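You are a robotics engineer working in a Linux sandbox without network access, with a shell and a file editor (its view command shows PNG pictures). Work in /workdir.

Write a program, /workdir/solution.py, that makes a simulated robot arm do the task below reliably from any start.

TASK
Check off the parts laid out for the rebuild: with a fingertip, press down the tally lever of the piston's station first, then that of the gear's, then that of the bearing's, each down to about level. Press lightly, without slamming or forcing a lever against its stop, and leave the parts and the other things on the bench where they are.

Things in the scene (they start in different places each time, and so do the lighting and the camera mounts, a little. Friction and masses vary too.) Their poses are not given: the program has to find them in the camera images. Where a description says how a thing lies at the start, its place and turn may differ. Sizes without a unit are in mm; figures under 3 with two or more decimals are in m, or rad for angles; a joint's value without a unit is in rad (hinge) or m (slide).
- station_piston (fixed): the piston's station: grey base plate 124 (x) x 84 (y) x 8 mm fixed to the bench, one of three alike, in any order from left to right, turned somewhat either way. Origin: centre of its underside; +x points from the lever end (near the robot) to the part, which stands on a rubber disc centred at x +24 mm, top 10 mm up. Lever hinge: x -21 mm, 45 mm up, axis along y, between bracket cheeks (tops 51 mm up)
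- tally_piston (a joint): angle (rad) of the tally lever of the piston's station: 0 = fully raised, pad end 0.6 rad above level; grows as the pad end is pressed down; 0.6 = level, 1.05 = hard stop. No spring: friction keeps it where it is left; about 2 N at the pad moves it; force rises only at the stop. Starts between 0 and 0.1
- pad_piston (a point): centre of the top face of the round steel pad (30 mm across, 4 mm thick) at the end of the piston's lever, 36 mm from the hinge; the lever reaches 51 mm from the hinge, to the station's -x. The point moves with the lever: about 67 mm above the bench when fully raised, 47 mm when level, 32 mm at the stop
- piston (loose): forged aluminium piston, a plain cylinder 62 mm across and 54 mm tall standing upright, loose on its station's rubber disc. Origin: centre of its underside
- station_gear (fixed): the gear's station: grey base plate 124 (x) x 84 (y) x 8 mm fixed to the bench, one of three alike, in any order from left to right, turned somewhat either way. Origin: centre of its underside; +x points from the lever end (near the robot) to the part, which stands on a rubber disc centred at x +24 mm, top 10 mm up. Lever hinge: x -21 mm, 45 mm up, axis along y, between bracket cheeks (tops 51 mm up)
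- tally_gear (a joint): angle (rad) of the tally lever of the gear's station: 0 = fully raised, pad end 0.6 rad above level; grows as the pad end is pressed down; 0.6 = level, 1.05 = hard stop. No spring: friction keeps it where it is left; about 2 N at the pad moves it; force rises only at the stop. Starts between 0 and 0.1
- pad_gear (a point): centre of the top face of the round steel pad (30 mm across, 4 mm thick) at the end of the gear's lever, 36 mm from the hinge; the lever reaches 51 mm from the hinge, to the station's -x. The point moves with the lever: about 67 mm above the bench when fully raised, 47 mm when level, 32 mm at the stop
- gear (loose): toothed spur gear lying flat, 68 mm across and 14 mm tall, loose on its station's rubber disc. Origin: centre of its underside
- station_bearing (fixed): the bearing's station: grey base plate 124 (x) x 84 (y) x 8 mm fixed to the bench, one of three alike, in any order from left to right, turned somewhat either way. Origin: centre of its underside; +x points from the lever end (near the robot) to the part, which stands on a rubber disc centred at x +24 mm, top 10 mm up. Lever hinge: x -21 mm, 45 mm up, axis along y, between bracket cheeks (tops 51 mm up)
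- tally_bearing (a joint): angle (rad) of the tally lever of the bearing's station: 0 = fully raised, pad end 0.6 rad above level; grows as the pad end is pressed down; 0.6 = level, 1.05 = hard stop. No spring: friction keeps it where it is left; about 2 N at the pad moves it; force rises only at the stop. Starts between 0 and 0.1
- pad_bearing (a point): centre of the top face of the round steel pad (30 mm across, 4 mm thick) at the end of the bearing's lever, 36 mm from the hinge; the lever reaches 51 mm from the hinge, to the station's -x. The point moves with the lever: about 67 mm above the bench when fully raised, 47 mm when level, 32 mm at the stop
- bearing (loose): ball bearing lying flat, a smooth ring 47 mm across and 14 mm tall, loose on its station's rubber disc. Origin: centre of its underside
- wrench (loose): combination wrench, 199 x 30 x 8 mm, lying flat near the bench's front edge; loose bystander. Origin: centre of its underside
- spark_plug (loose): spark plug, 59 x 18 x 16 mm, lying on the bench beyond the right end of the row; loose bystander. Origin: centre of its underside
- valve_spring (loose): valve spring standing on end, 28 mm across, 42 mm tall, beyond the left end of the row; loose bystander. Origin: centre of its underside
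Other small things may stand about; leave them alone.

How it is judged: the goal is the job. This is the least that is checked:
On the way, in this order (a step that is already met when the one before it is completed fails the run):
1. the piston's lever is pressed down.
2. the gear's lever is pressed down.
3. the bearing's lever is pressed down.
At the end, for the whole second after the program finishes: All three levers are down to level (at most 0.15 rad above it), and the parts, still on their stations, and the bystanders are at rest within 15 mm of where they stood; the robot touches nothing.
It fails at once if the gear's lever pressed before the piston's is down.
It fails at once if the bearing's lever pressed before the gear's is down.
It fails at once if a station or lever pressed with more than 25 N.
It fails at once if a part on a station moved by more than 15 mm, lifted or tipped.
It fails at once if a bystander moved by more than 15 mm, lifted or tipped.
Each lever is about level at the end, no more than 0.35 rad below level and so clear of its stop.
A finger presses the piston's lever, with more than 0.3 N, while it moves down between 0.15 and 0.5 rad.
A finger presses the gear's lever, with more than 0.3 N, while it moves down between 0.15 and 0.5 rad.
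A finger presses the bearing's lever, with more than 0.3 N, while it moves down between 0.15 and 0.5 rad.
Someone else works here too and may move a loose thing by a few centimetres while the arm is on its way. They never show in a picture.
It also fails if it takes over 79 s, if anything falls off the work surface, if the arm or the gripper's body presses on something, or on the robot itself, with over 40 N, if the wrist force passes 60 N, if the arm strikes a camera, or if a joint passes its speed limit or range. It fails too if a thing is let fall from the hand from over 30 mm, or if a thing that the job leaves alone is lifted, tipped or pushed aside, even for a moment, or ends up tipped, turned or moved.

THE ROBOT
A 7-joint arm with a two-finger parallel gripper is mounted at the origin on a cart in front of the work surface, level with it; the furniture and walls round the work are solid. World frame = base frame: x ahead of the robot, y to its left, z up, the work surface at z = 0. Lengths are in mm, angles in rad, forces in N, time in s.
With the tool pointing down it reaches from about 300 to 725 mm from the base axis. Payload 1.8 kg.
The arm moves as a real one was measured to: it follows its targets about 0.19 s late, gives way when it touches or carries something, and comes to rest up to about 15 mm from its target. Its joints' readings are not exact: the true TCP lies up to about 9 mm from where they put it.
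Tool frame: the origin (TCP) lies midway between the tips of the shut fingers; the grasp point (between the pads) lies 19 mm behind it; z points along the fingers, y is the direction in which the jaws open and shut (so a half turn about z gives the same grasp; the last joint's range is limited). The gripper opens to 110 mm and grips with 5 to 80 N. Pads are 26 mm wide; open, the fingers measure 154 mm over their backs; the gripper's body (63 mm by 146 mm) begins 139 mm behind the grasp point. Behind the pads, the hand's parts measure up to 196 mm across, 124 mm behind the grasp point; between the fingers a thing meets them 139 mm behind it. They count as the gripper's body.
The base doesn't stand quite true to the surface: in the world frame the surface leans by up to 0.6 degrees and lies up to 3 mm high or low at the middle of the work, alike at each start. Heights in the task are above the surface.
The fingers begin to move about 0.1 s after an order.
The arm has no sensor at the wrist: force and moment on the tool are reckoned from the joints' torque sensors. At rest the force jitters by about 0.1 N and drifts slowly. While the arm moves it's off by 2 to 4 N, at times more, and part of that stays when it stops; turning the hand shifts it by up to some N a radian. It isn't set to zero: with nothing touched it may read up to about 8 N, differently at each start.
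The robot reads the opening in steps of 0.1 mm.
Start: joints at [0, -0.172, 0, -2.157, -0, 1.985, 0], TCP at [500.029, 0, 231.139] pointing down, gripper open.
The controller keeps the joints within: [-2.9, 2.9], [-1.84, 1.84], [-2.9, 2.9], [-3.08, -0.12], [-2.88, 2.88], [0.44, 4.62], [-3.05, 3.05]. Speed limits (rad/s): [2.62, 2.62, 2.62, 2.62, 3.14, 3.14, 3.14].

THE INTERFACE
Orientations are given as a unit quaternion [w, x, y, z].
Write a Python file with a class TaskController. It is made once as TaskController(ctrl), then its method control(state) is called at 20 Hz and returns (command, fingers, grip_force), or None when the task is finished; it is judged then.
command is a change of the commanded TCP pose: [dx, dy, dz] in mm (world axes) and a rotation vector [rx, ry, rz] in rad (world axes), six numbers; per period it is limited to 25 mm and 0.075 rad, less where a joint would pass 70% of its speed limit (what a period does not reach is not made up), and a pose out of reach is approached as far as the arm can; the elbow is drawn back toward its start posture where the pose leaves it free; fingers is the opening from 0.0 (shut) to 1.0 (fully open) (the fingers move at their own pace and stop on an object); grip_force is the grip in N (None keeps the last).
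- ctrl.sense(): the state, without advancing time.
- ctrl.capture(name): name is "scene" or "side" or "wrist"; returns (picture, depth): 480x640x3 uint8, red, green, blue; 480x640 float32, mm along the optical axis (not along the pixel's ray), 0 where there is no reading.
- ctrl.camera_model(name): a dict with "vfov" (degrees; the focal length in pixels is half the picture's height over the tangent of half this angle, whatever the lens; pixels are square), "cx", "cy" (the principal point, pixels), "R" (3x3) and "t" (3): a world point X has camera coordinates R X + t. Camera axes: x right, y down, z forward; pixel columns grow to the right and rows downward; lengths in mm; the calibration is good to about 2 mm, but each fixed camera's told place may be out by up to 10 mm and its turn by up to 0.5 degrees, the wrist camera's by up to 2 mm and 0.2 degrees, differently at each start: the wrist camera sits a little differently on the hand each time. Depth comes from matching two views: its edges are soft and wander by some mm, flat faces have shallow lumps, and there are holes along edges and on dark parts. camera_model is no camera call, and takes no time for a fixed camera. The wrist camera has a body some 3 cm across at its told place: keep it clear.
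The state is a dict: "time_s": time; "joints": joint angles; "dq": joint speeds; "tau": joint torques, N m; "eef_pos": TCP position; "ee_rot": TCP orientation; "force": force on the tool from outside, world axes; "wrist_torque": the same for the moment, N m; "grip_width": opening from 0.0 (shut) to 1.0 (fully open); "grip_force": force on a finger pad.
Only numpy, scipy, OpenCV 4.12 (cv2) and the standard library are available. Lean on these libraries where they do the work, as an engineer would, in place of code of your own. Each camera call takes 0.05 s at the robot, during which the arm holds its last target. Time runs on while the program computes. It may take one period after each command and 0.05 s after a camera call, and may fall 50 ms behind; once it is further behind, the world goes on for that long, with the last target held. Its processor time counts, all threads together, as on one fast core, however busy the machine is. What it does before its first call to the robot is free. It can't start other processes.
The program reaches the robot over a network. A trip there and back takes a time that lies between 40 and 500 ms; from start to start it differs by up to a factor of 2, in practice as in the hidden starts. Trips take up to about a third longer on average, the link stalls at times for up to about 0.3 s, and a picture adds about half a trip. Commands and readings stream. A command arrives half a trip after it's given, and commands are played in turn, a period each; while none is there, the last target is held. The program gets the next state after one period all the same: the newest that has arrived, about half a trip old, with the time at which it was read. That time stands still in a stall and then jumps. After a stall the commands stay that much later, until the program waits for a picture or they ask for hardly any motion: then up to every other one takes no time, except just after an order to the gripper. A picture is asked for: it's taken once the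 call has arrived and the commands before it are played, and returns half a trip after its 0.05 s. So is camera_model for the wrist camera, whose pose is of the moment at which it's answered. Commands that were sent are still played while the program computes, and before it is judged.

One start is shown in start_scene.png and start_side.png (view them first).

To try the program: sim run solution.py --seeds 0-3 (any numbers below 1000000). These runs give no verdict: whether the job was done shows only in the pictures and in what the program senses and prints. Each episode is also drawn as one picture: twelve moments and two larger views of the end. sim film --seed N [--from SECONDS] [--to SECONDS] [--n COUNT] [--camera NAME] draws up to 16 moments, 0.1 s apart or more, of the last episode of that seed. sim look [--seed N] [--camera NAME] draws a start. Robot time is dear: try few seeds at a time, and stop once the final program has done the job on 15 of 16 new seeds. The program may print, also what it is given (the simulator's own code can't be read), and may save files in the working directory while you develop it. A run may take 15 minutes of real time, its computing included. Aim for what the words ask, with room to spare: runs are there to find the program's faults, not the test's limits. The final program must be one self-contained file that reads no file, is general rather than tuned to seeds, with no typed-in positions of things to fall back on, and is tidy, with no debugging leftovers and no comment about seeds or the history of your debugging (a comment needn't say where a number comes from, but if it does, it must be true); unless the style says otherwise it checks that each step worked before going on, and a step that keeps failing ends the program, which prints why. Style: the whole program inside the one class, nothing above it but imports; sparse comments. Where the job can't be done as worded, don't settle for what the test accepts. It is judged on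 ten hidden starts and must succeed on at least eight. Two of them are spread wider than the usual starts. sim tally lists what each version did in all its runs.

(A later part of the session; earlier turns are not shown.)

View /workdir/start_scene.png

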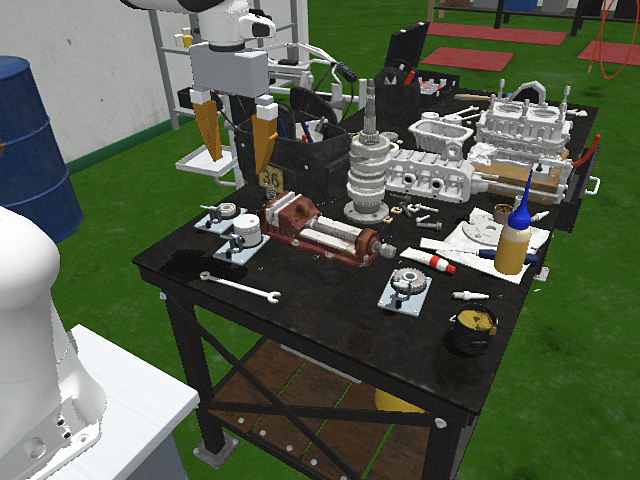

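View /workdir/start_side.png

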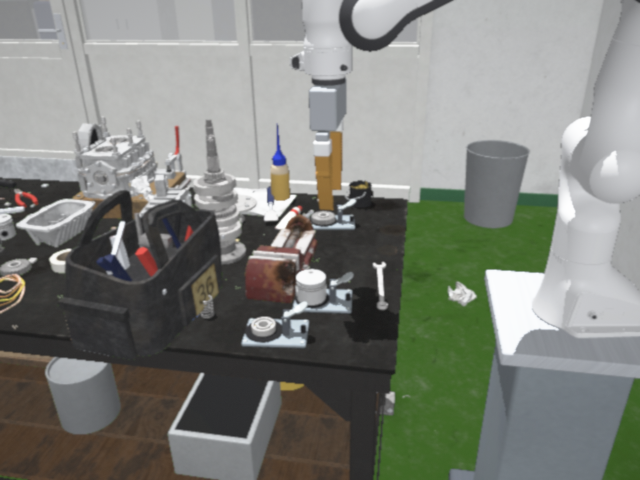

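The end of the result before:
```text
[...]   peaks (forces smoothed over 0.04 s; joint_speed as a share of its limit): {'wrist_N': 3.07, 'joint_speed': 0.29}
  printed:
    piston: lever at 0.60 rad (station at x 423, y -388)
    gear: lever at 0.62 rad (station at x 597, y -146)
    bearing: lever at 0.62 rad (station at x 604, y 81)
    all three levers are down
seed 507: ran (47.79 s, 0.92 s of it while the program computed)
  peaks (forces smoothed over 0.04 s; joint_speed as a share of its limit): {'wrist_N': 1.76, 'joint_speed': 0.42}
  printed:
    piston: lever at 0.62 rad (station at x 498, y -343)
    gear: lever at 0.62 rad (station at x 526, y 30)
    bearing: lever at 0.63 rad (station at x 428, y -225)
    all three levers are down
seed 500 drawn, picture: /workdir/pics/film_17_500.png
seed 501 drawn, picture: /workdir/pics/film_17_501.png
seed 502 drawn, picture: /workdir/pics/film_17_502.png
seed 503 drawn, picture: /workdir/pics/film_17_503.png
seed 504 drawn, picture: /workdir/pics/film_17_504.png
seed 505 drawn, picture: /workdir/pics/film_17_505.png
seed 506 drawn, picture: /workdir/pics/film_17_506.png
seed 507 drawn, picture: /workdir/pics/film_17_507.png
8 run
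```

```bash
cd /workdir; cat > dev/mont.py <<'E'
import sys,subprocess,cv2,numpy as np,glob,os
rows=[]
for s in sys.argv[2:]:
    f=max(glob.glob('pics/film_*_%s.png'%s),key=os.path.getmtime); im=cv2.imread(f)
    g=lambda a:(255*(a/255.)**.7).astype('u1')
    L=lambda c:cv2.imread(subprocess.run(['sim','look','--seed',s,'--camera',c],capture_output=True,text=True).stdout.split()[-1])
    a=cv2.resize(L('scene')[170:370,160:520],(648,360),interpolation=cv2.INTER_CUBIC)
    b=cv2.resize(L('side')[170:370,180:420],(432,360),interpolation=cv2.INTER_CUBIC)
    e=cv2.resize(im[675:,600:],(640,480)); e=g(cv2.resize(e[170:370,180:420],(432,360),interpolation=cv2.INTER_CUBIC))
    w=g(cv2.resize(im[675:,:600],(480,360)))
    r=np.hstack([a,b,e,w]); cv2.putText(r,s,(5,25),0,.9,(0,255,255),2); rows.append(r)
cv2.imwrite(sys.argv[1],np.vstack(rows))
E
python3 dev/mont.py dev/c1.png 500 501 502 503; python3 dev/mont.py dev/c2.png 504 505 506 507
```

View /workdir/dev/c1.png

View /workdir/dev/c2.png

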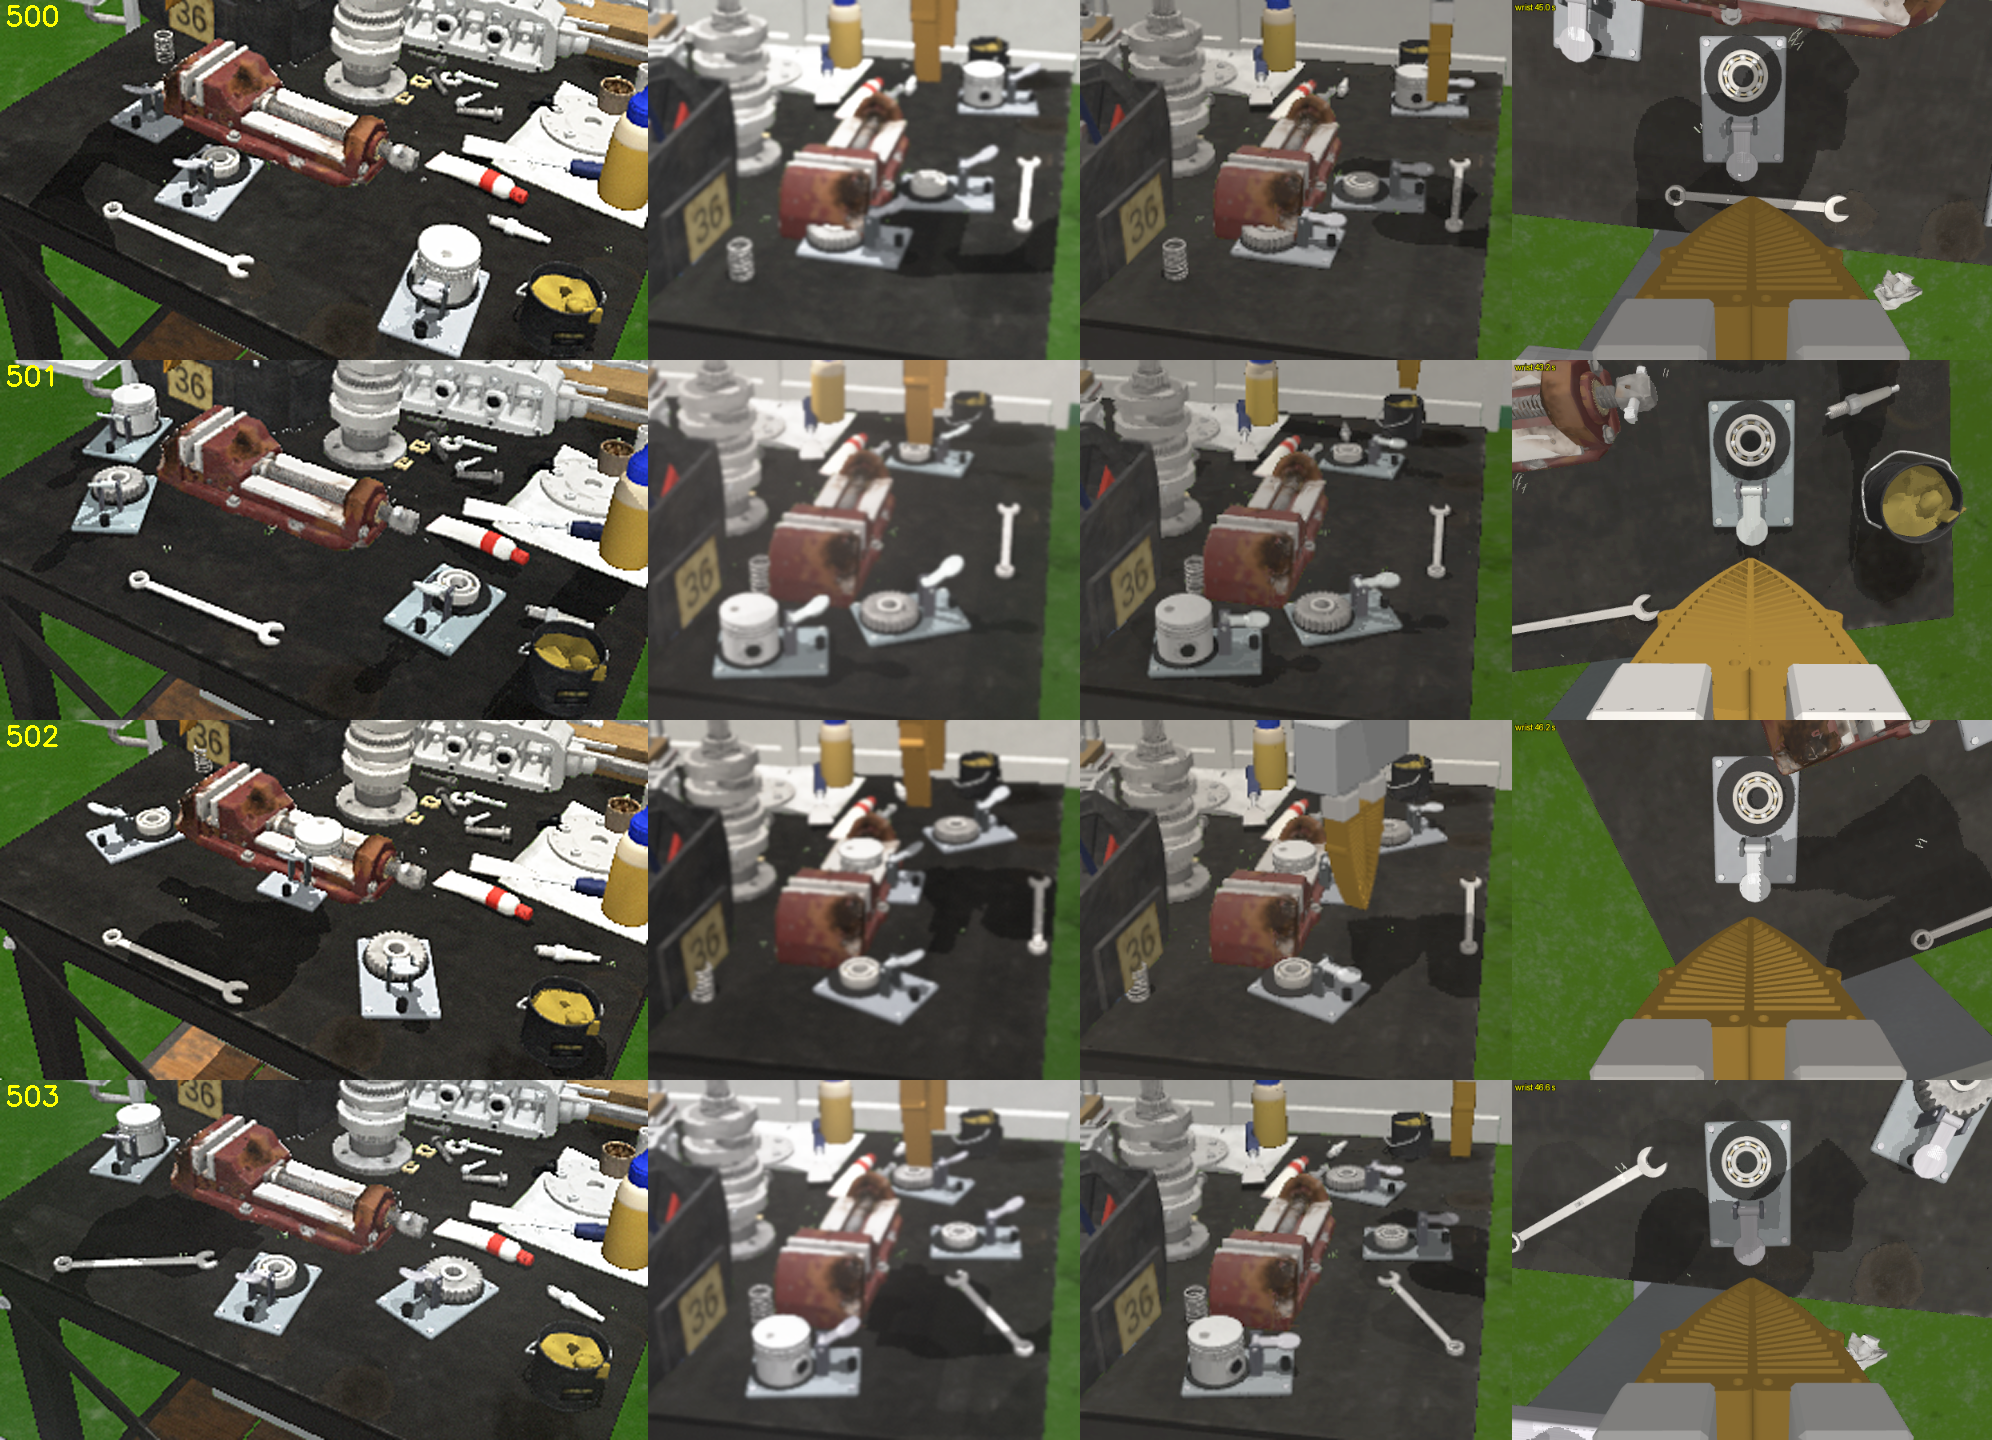

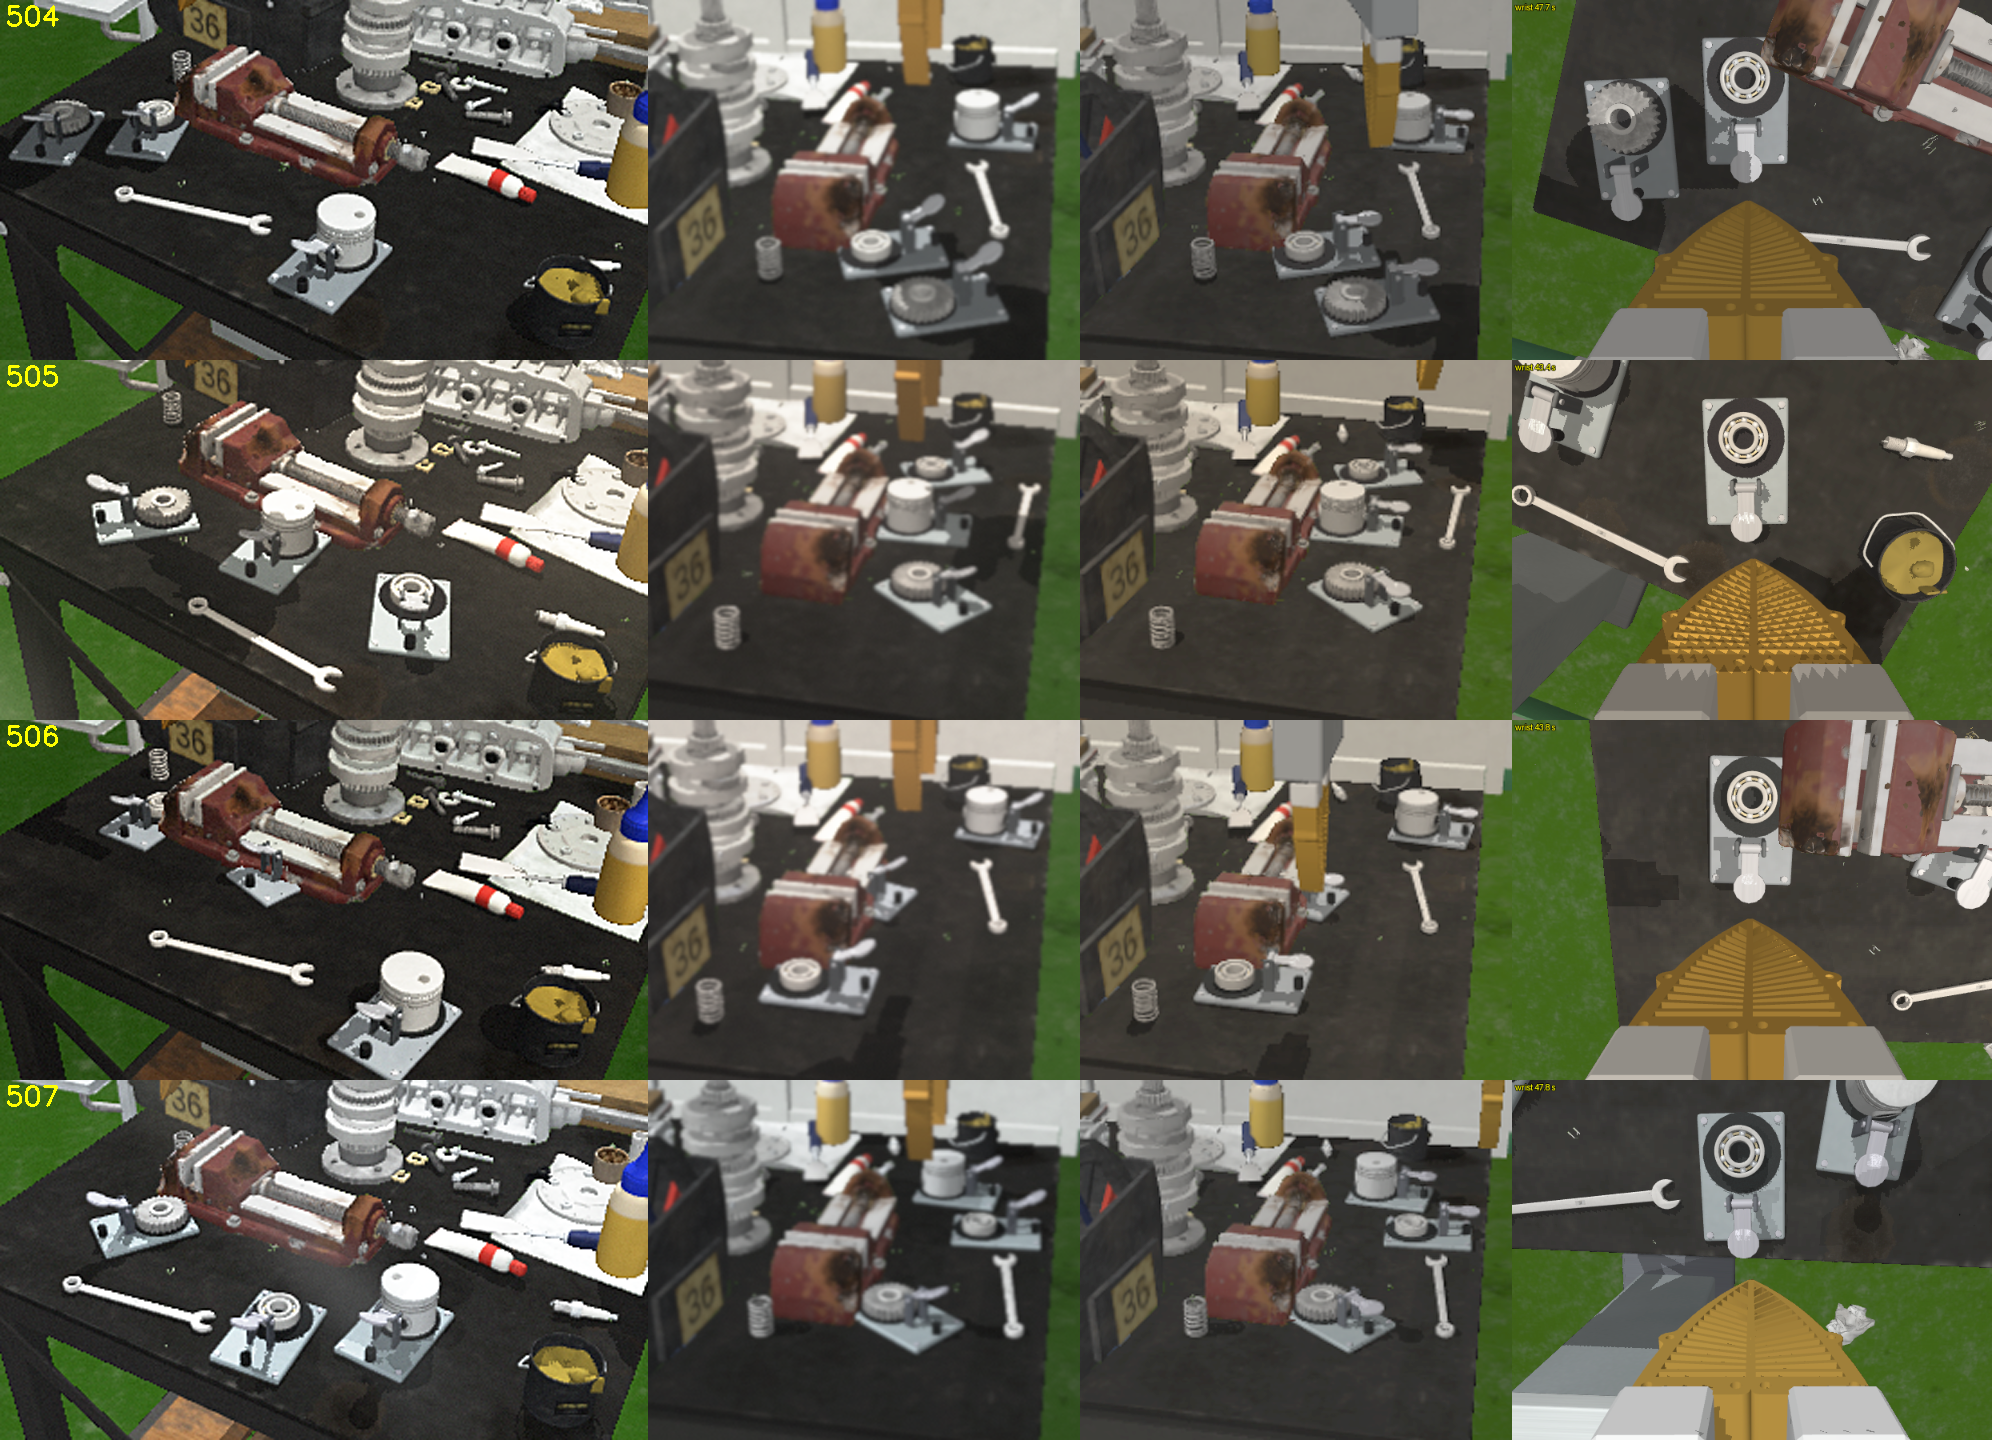

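```bash
cd /workdir; sim run solution.py --seeds 508-515 | grep -v drawn; python3 dev/mont.py dev/c1.png 508 509 510 511; python3 dev/mont.py dev/c2.png 512 513 514 515; sim tally
```

View /workdir/dev/c1.png

View /workdir/dev/c2.png

```text
seed 508: ran (42.88 s, 0.91 s of it while the program computed)
  peaks (forces smoothed over 0.04 s; joint_speed as a share of its limit): {'wrist_N': 1.76, 'joint_speed': 0.32}
  printed:
    piston: lever at 0.67 rad (station at x 461, y -394)
    gear: lever at 0.65 rad (station at x 495, y -5)
    bearing: lever at 0.67 rad (station at x 558, y 166)
    all three levers are down
seed 509: ran (46.95 s, 0.92 s of it while the program computed)
  peaks (forces smoothed over 0.04 s; joint_speed as a share of its limit): {'wrist_N': 1.76, 'joint_speed': 0.35}
  printed:
    piston: lever at 0.62 rad (station at x 496, y -6)
    gear: lever at 0.62 rad (station at x 546, y 153)
    bearing: lever at 0.63 rad (station at x 437, y -343)
    all three levers are down
seed 510: ran (45.24 s, 0.9 s of it while the program computed)
  peaks (forces smoothed over 0.04 s; joint_speed as a share of its limit): {'wrist_N': 2.34, 'joint_speed': 0.37}
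  printed:
    piston: lever at 0.61 rad (station at x 498, y -231)
    gear: lever at 0.62 rad (station at x 585, y 50)
    bearing: lever at 0.61 rad (station at x 551, y -388)
    all three levers are down
seed 511: ran (48.68 s, 0.91 s of it while the program computed)
  peaks (forces smoothed over 0.04 s; joint_speed as a share of its limit): {'wrist_N': 1.77, 'joint_speed': 0.39}
  printed:
    piston: lever at 0.66 rad (station at x 494, y -77)
    gear: lever at 0.66 rad (station at x 589, y 153)
    bearing: lever at 0.66 rad (station at x 443, y -321)
    all three levers are down
seed 512: ran (45.18 s, 0.91 s of it while the program computed)
  peaks (forces smoothed over 0.04 s; joint_speed as a share of its limit): {'wrist_N': 1.76, 'joint_speed': 0.35}
  printed:
    piston: lever at 0.63 rad (station at x 496, y 126)
    gear: lever at 0.63 rad (station at x 494, y -364)
    bearing: lever at 0.62 rad (station at x 479, y -163)
    all three levers are down
seed 513: ran (43.35 s, 0.82 s of it while the program computed)
  peaks (forces smoothed over 0.04 s; joint_speed as a share of its limit): {'wrist_N': 1.77, 'joint_speed': 0.38}
  printed:
    piston: lever at 0.63 rad (station at x 618, y 177)
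    gear: lever at 0.63 rad (station at x 492, y 45)
    bearing: lever at 0.63 rad (station at x 513, y -322)
    all three levers are down
seed 514: ran (47.8 s, 0.92 s of it while the program computed)
  peaks (forces smoothed over 0.04 s; joint_speed as a share of its limit): {'wrist_N': 1.78, 'joint_speed': 0.37}
  printed:
    piston: lever at 0.64 rad (station at x 482, y -116)
    gear: lever at 0.66 rad (station at x 552, y -354)
    bearing: lever at 0.67 rad (station at x 561, y 106)
    all three levers are down
seed 515: ran (42.76 s, 0.89 s of it while the program computed)
  peaks (forces smoothed over 0.04 s; joint_speed as a share of its limit): {'wrist_N': 2.37, 'joint_speed': 0.36}
  printed:
    piston: lever at 0.60 rad (station at x 501, y -247)
    gear: lever at 0.61 rad (station at x 556, y 100)
    bearing: lever at 0.61 rad (station at x 495, y -50)
    all three levers are down
8 run
version 1, dev/probe.py: 3 runs, on seeds 1-3; peak wrist force 1 N, highest fall 0 mm, largest shift of a thing to be left alone 0 mm
version 2, dev/dbg.py: 1 runs, on seeds 10; peak wrist force 2 N, highest fall 0 mm, largest shift of a thing to be left alone 0 mm
version 3, dev/dbg.py: 4 runs, on seeds 3,14,19,38; peak wrist force 3 N, highest fall 0 mm, largest shift of a thing to be left alone 0 mm
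version 4, dev/fault.py: 1 runs, on seeds 23; peak wrist force 2 N, highest fall 0 mm, largest shift of a thing to be left alone 0 mm
version 5, solution.py as it stands: 16 runs, on seeds 500-515; peak wrist force 3 N, highest fall 0 mm, largest shift of a thing to be left alone 0 mm
```

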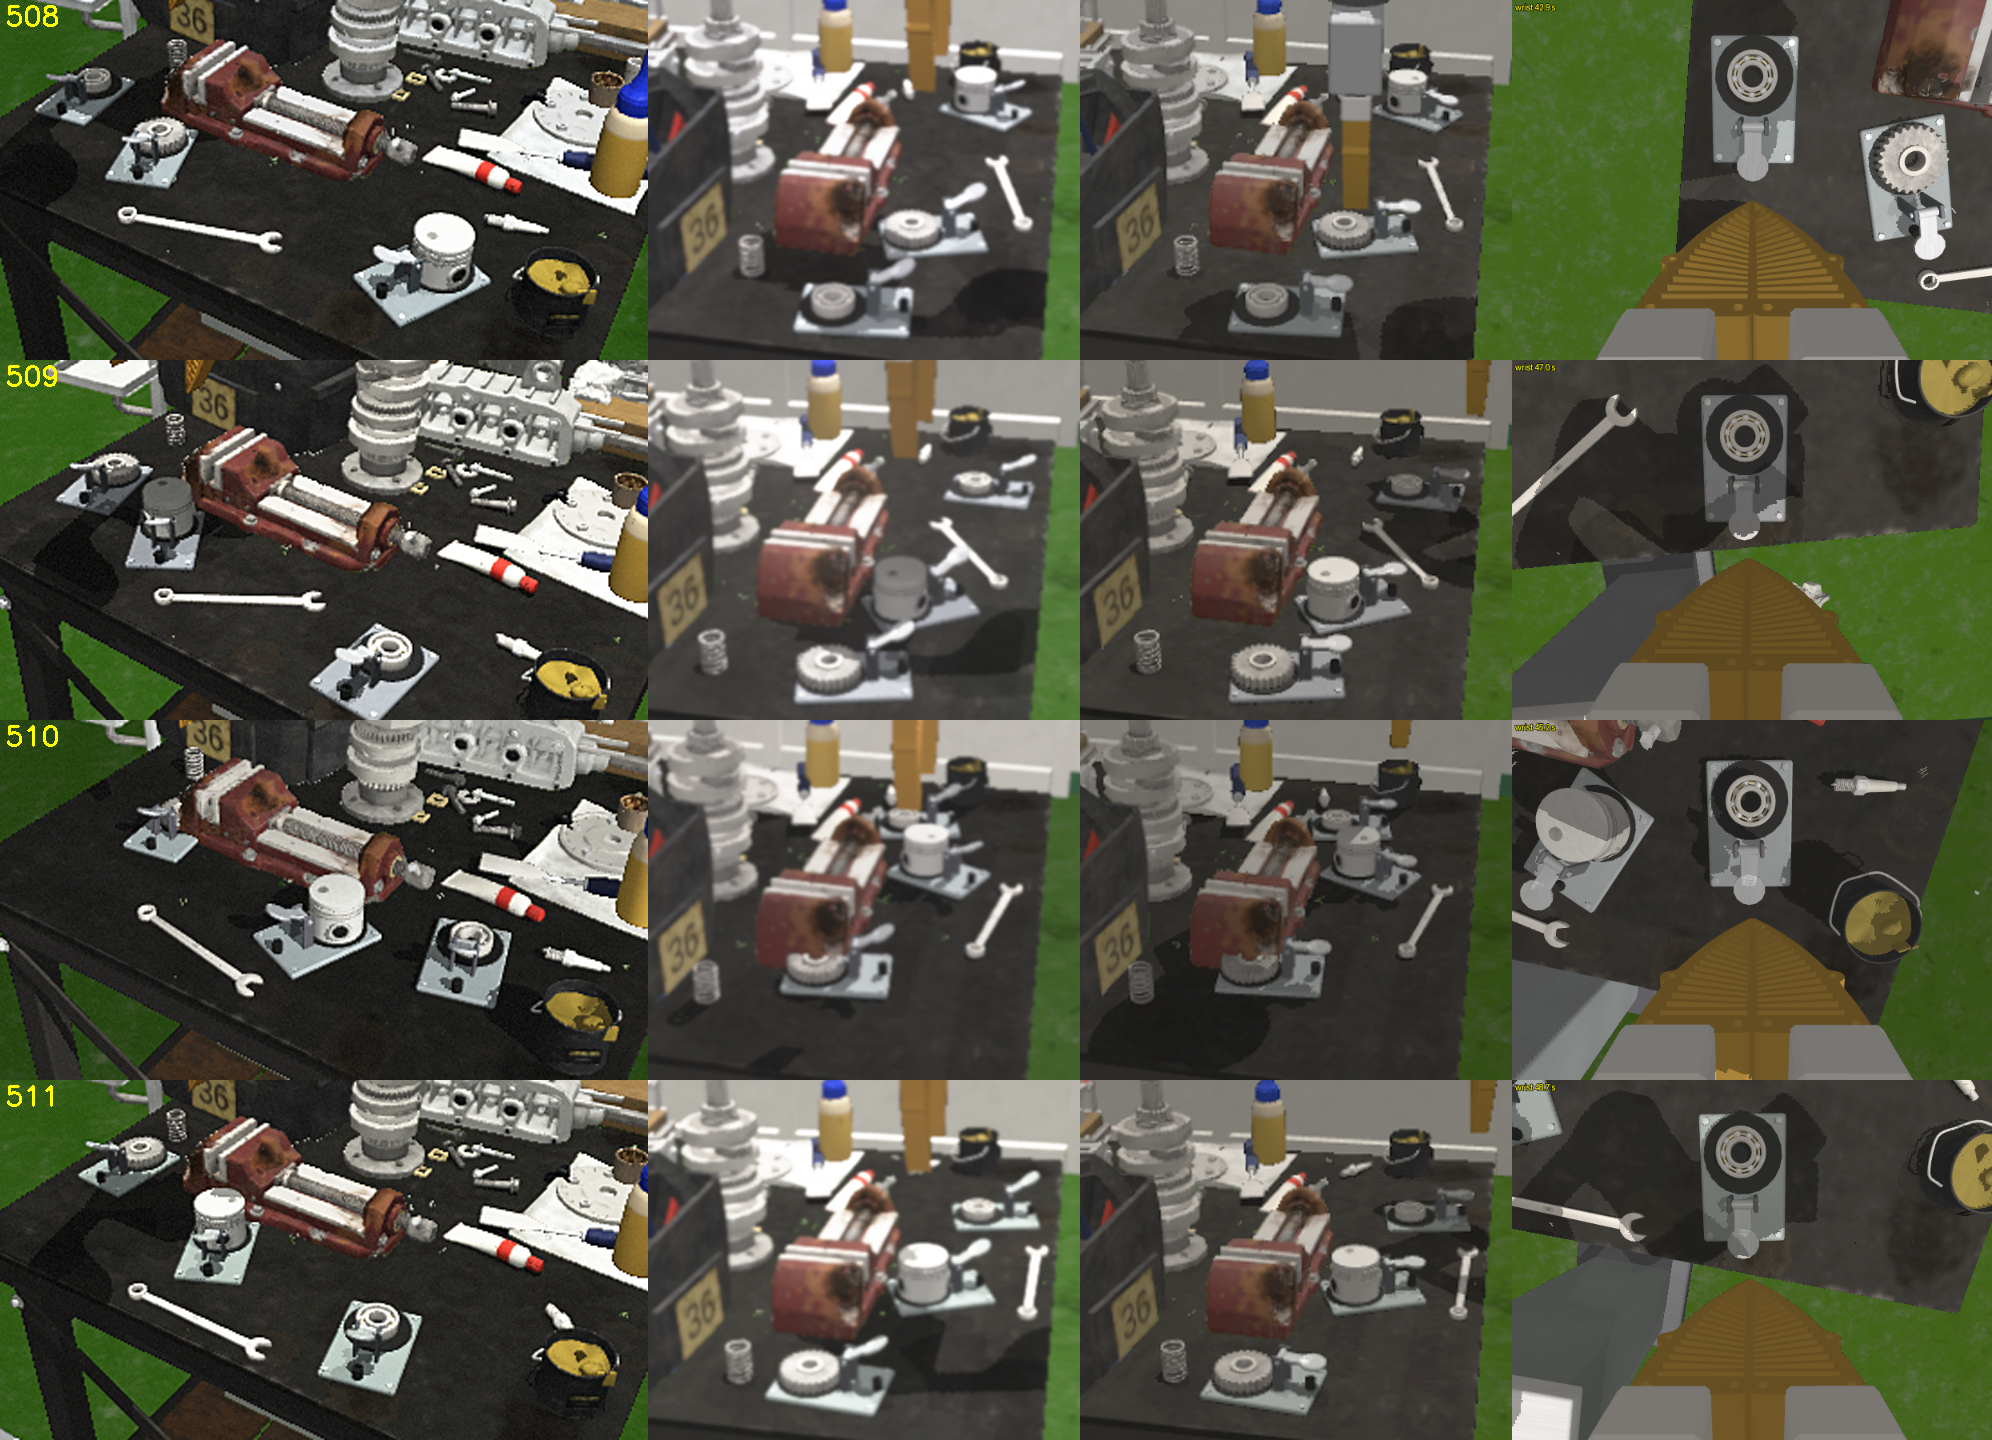

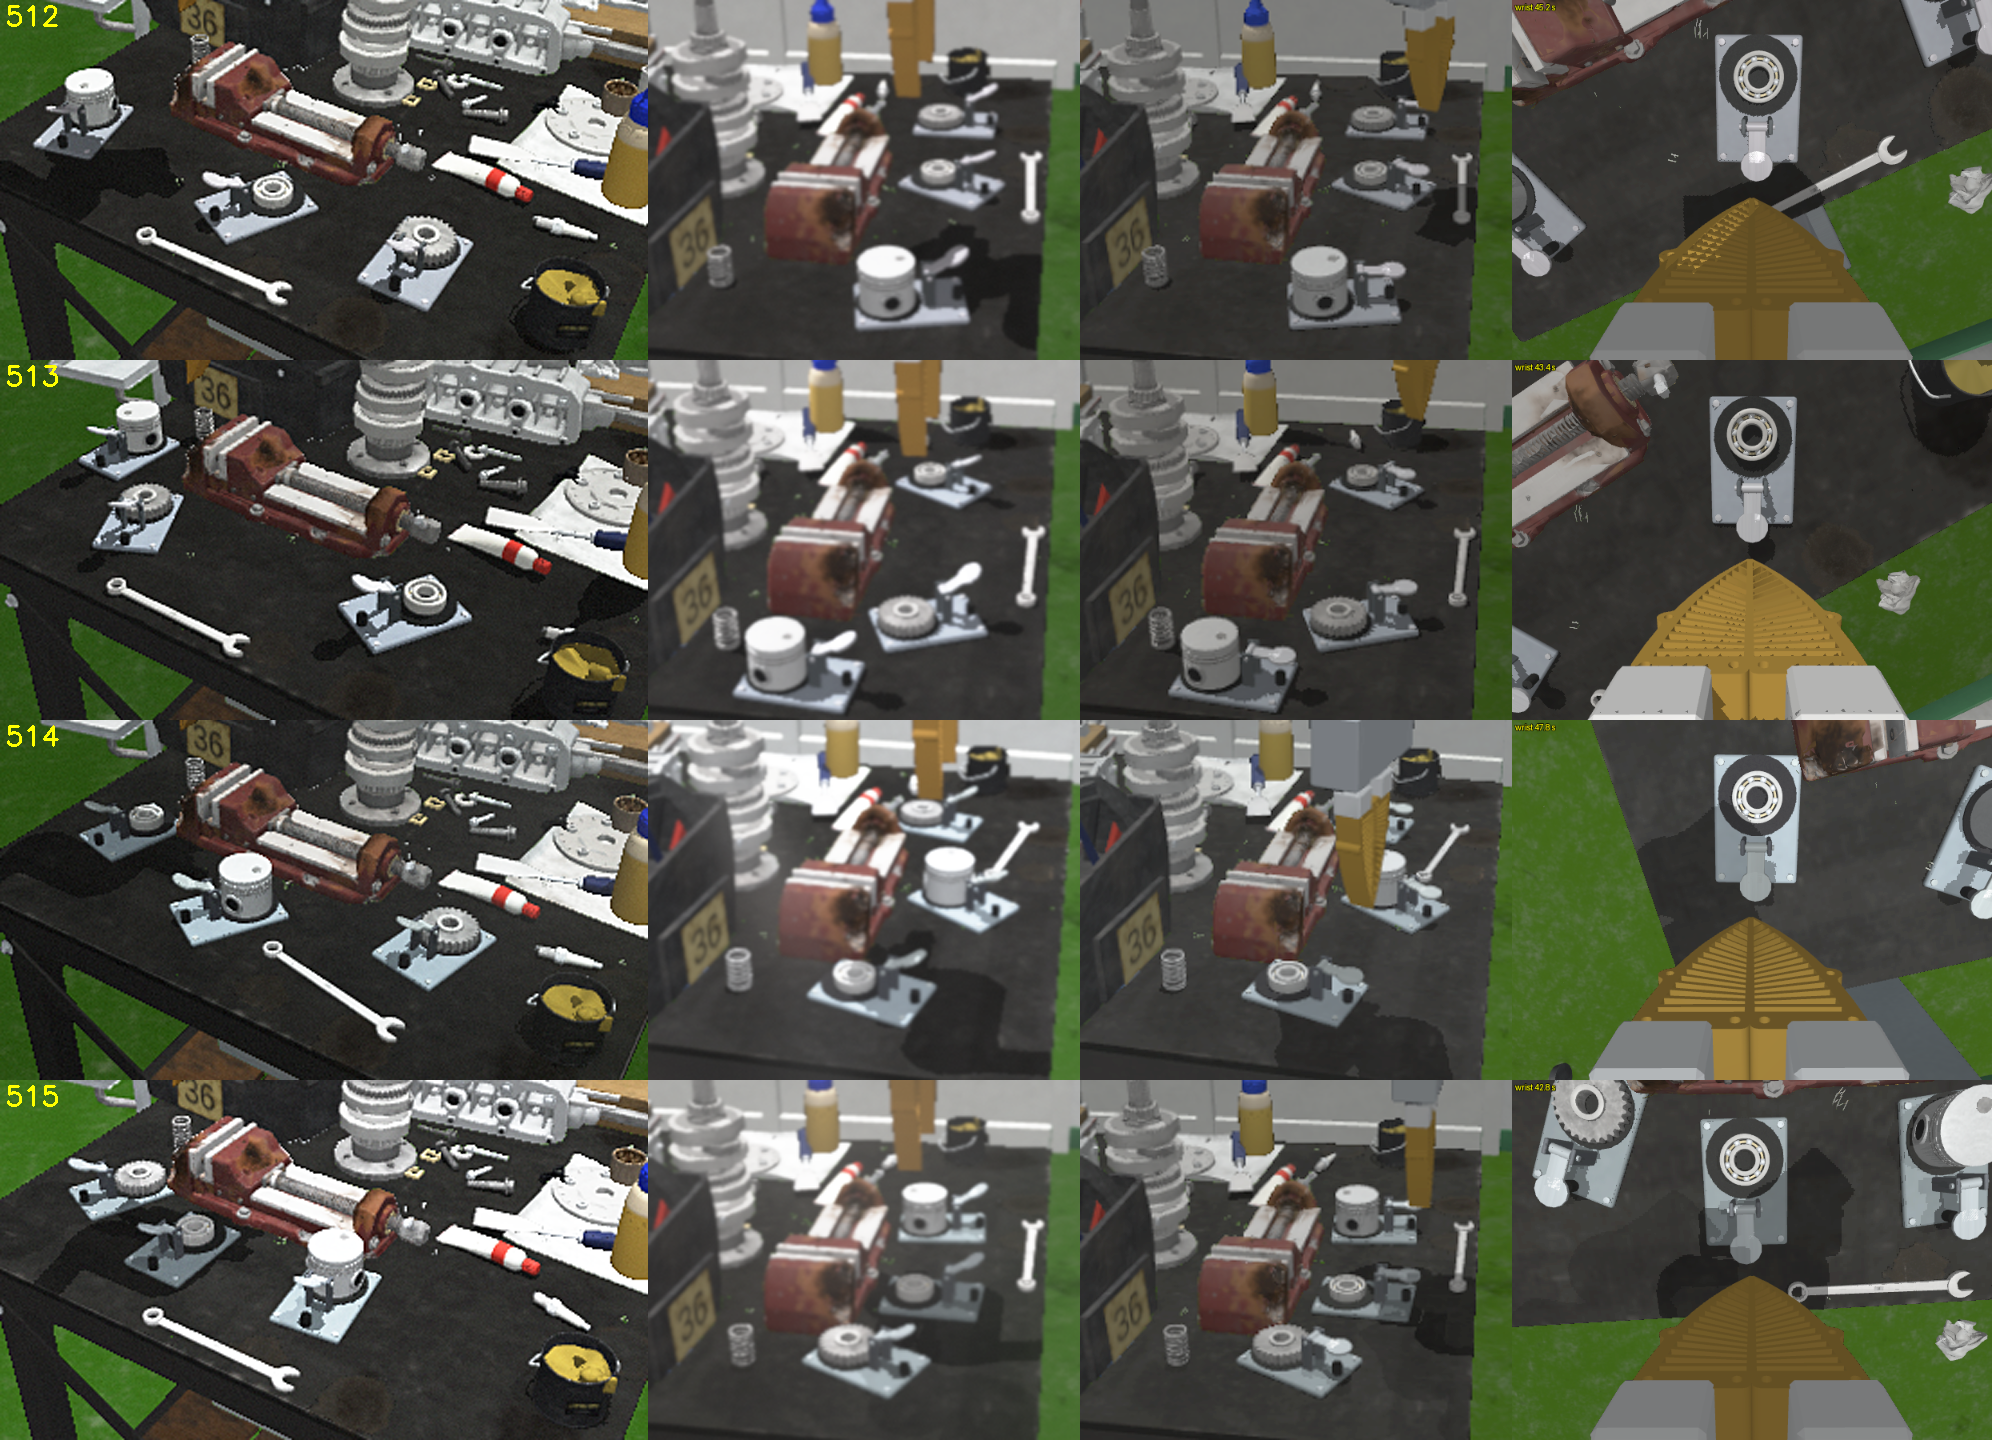

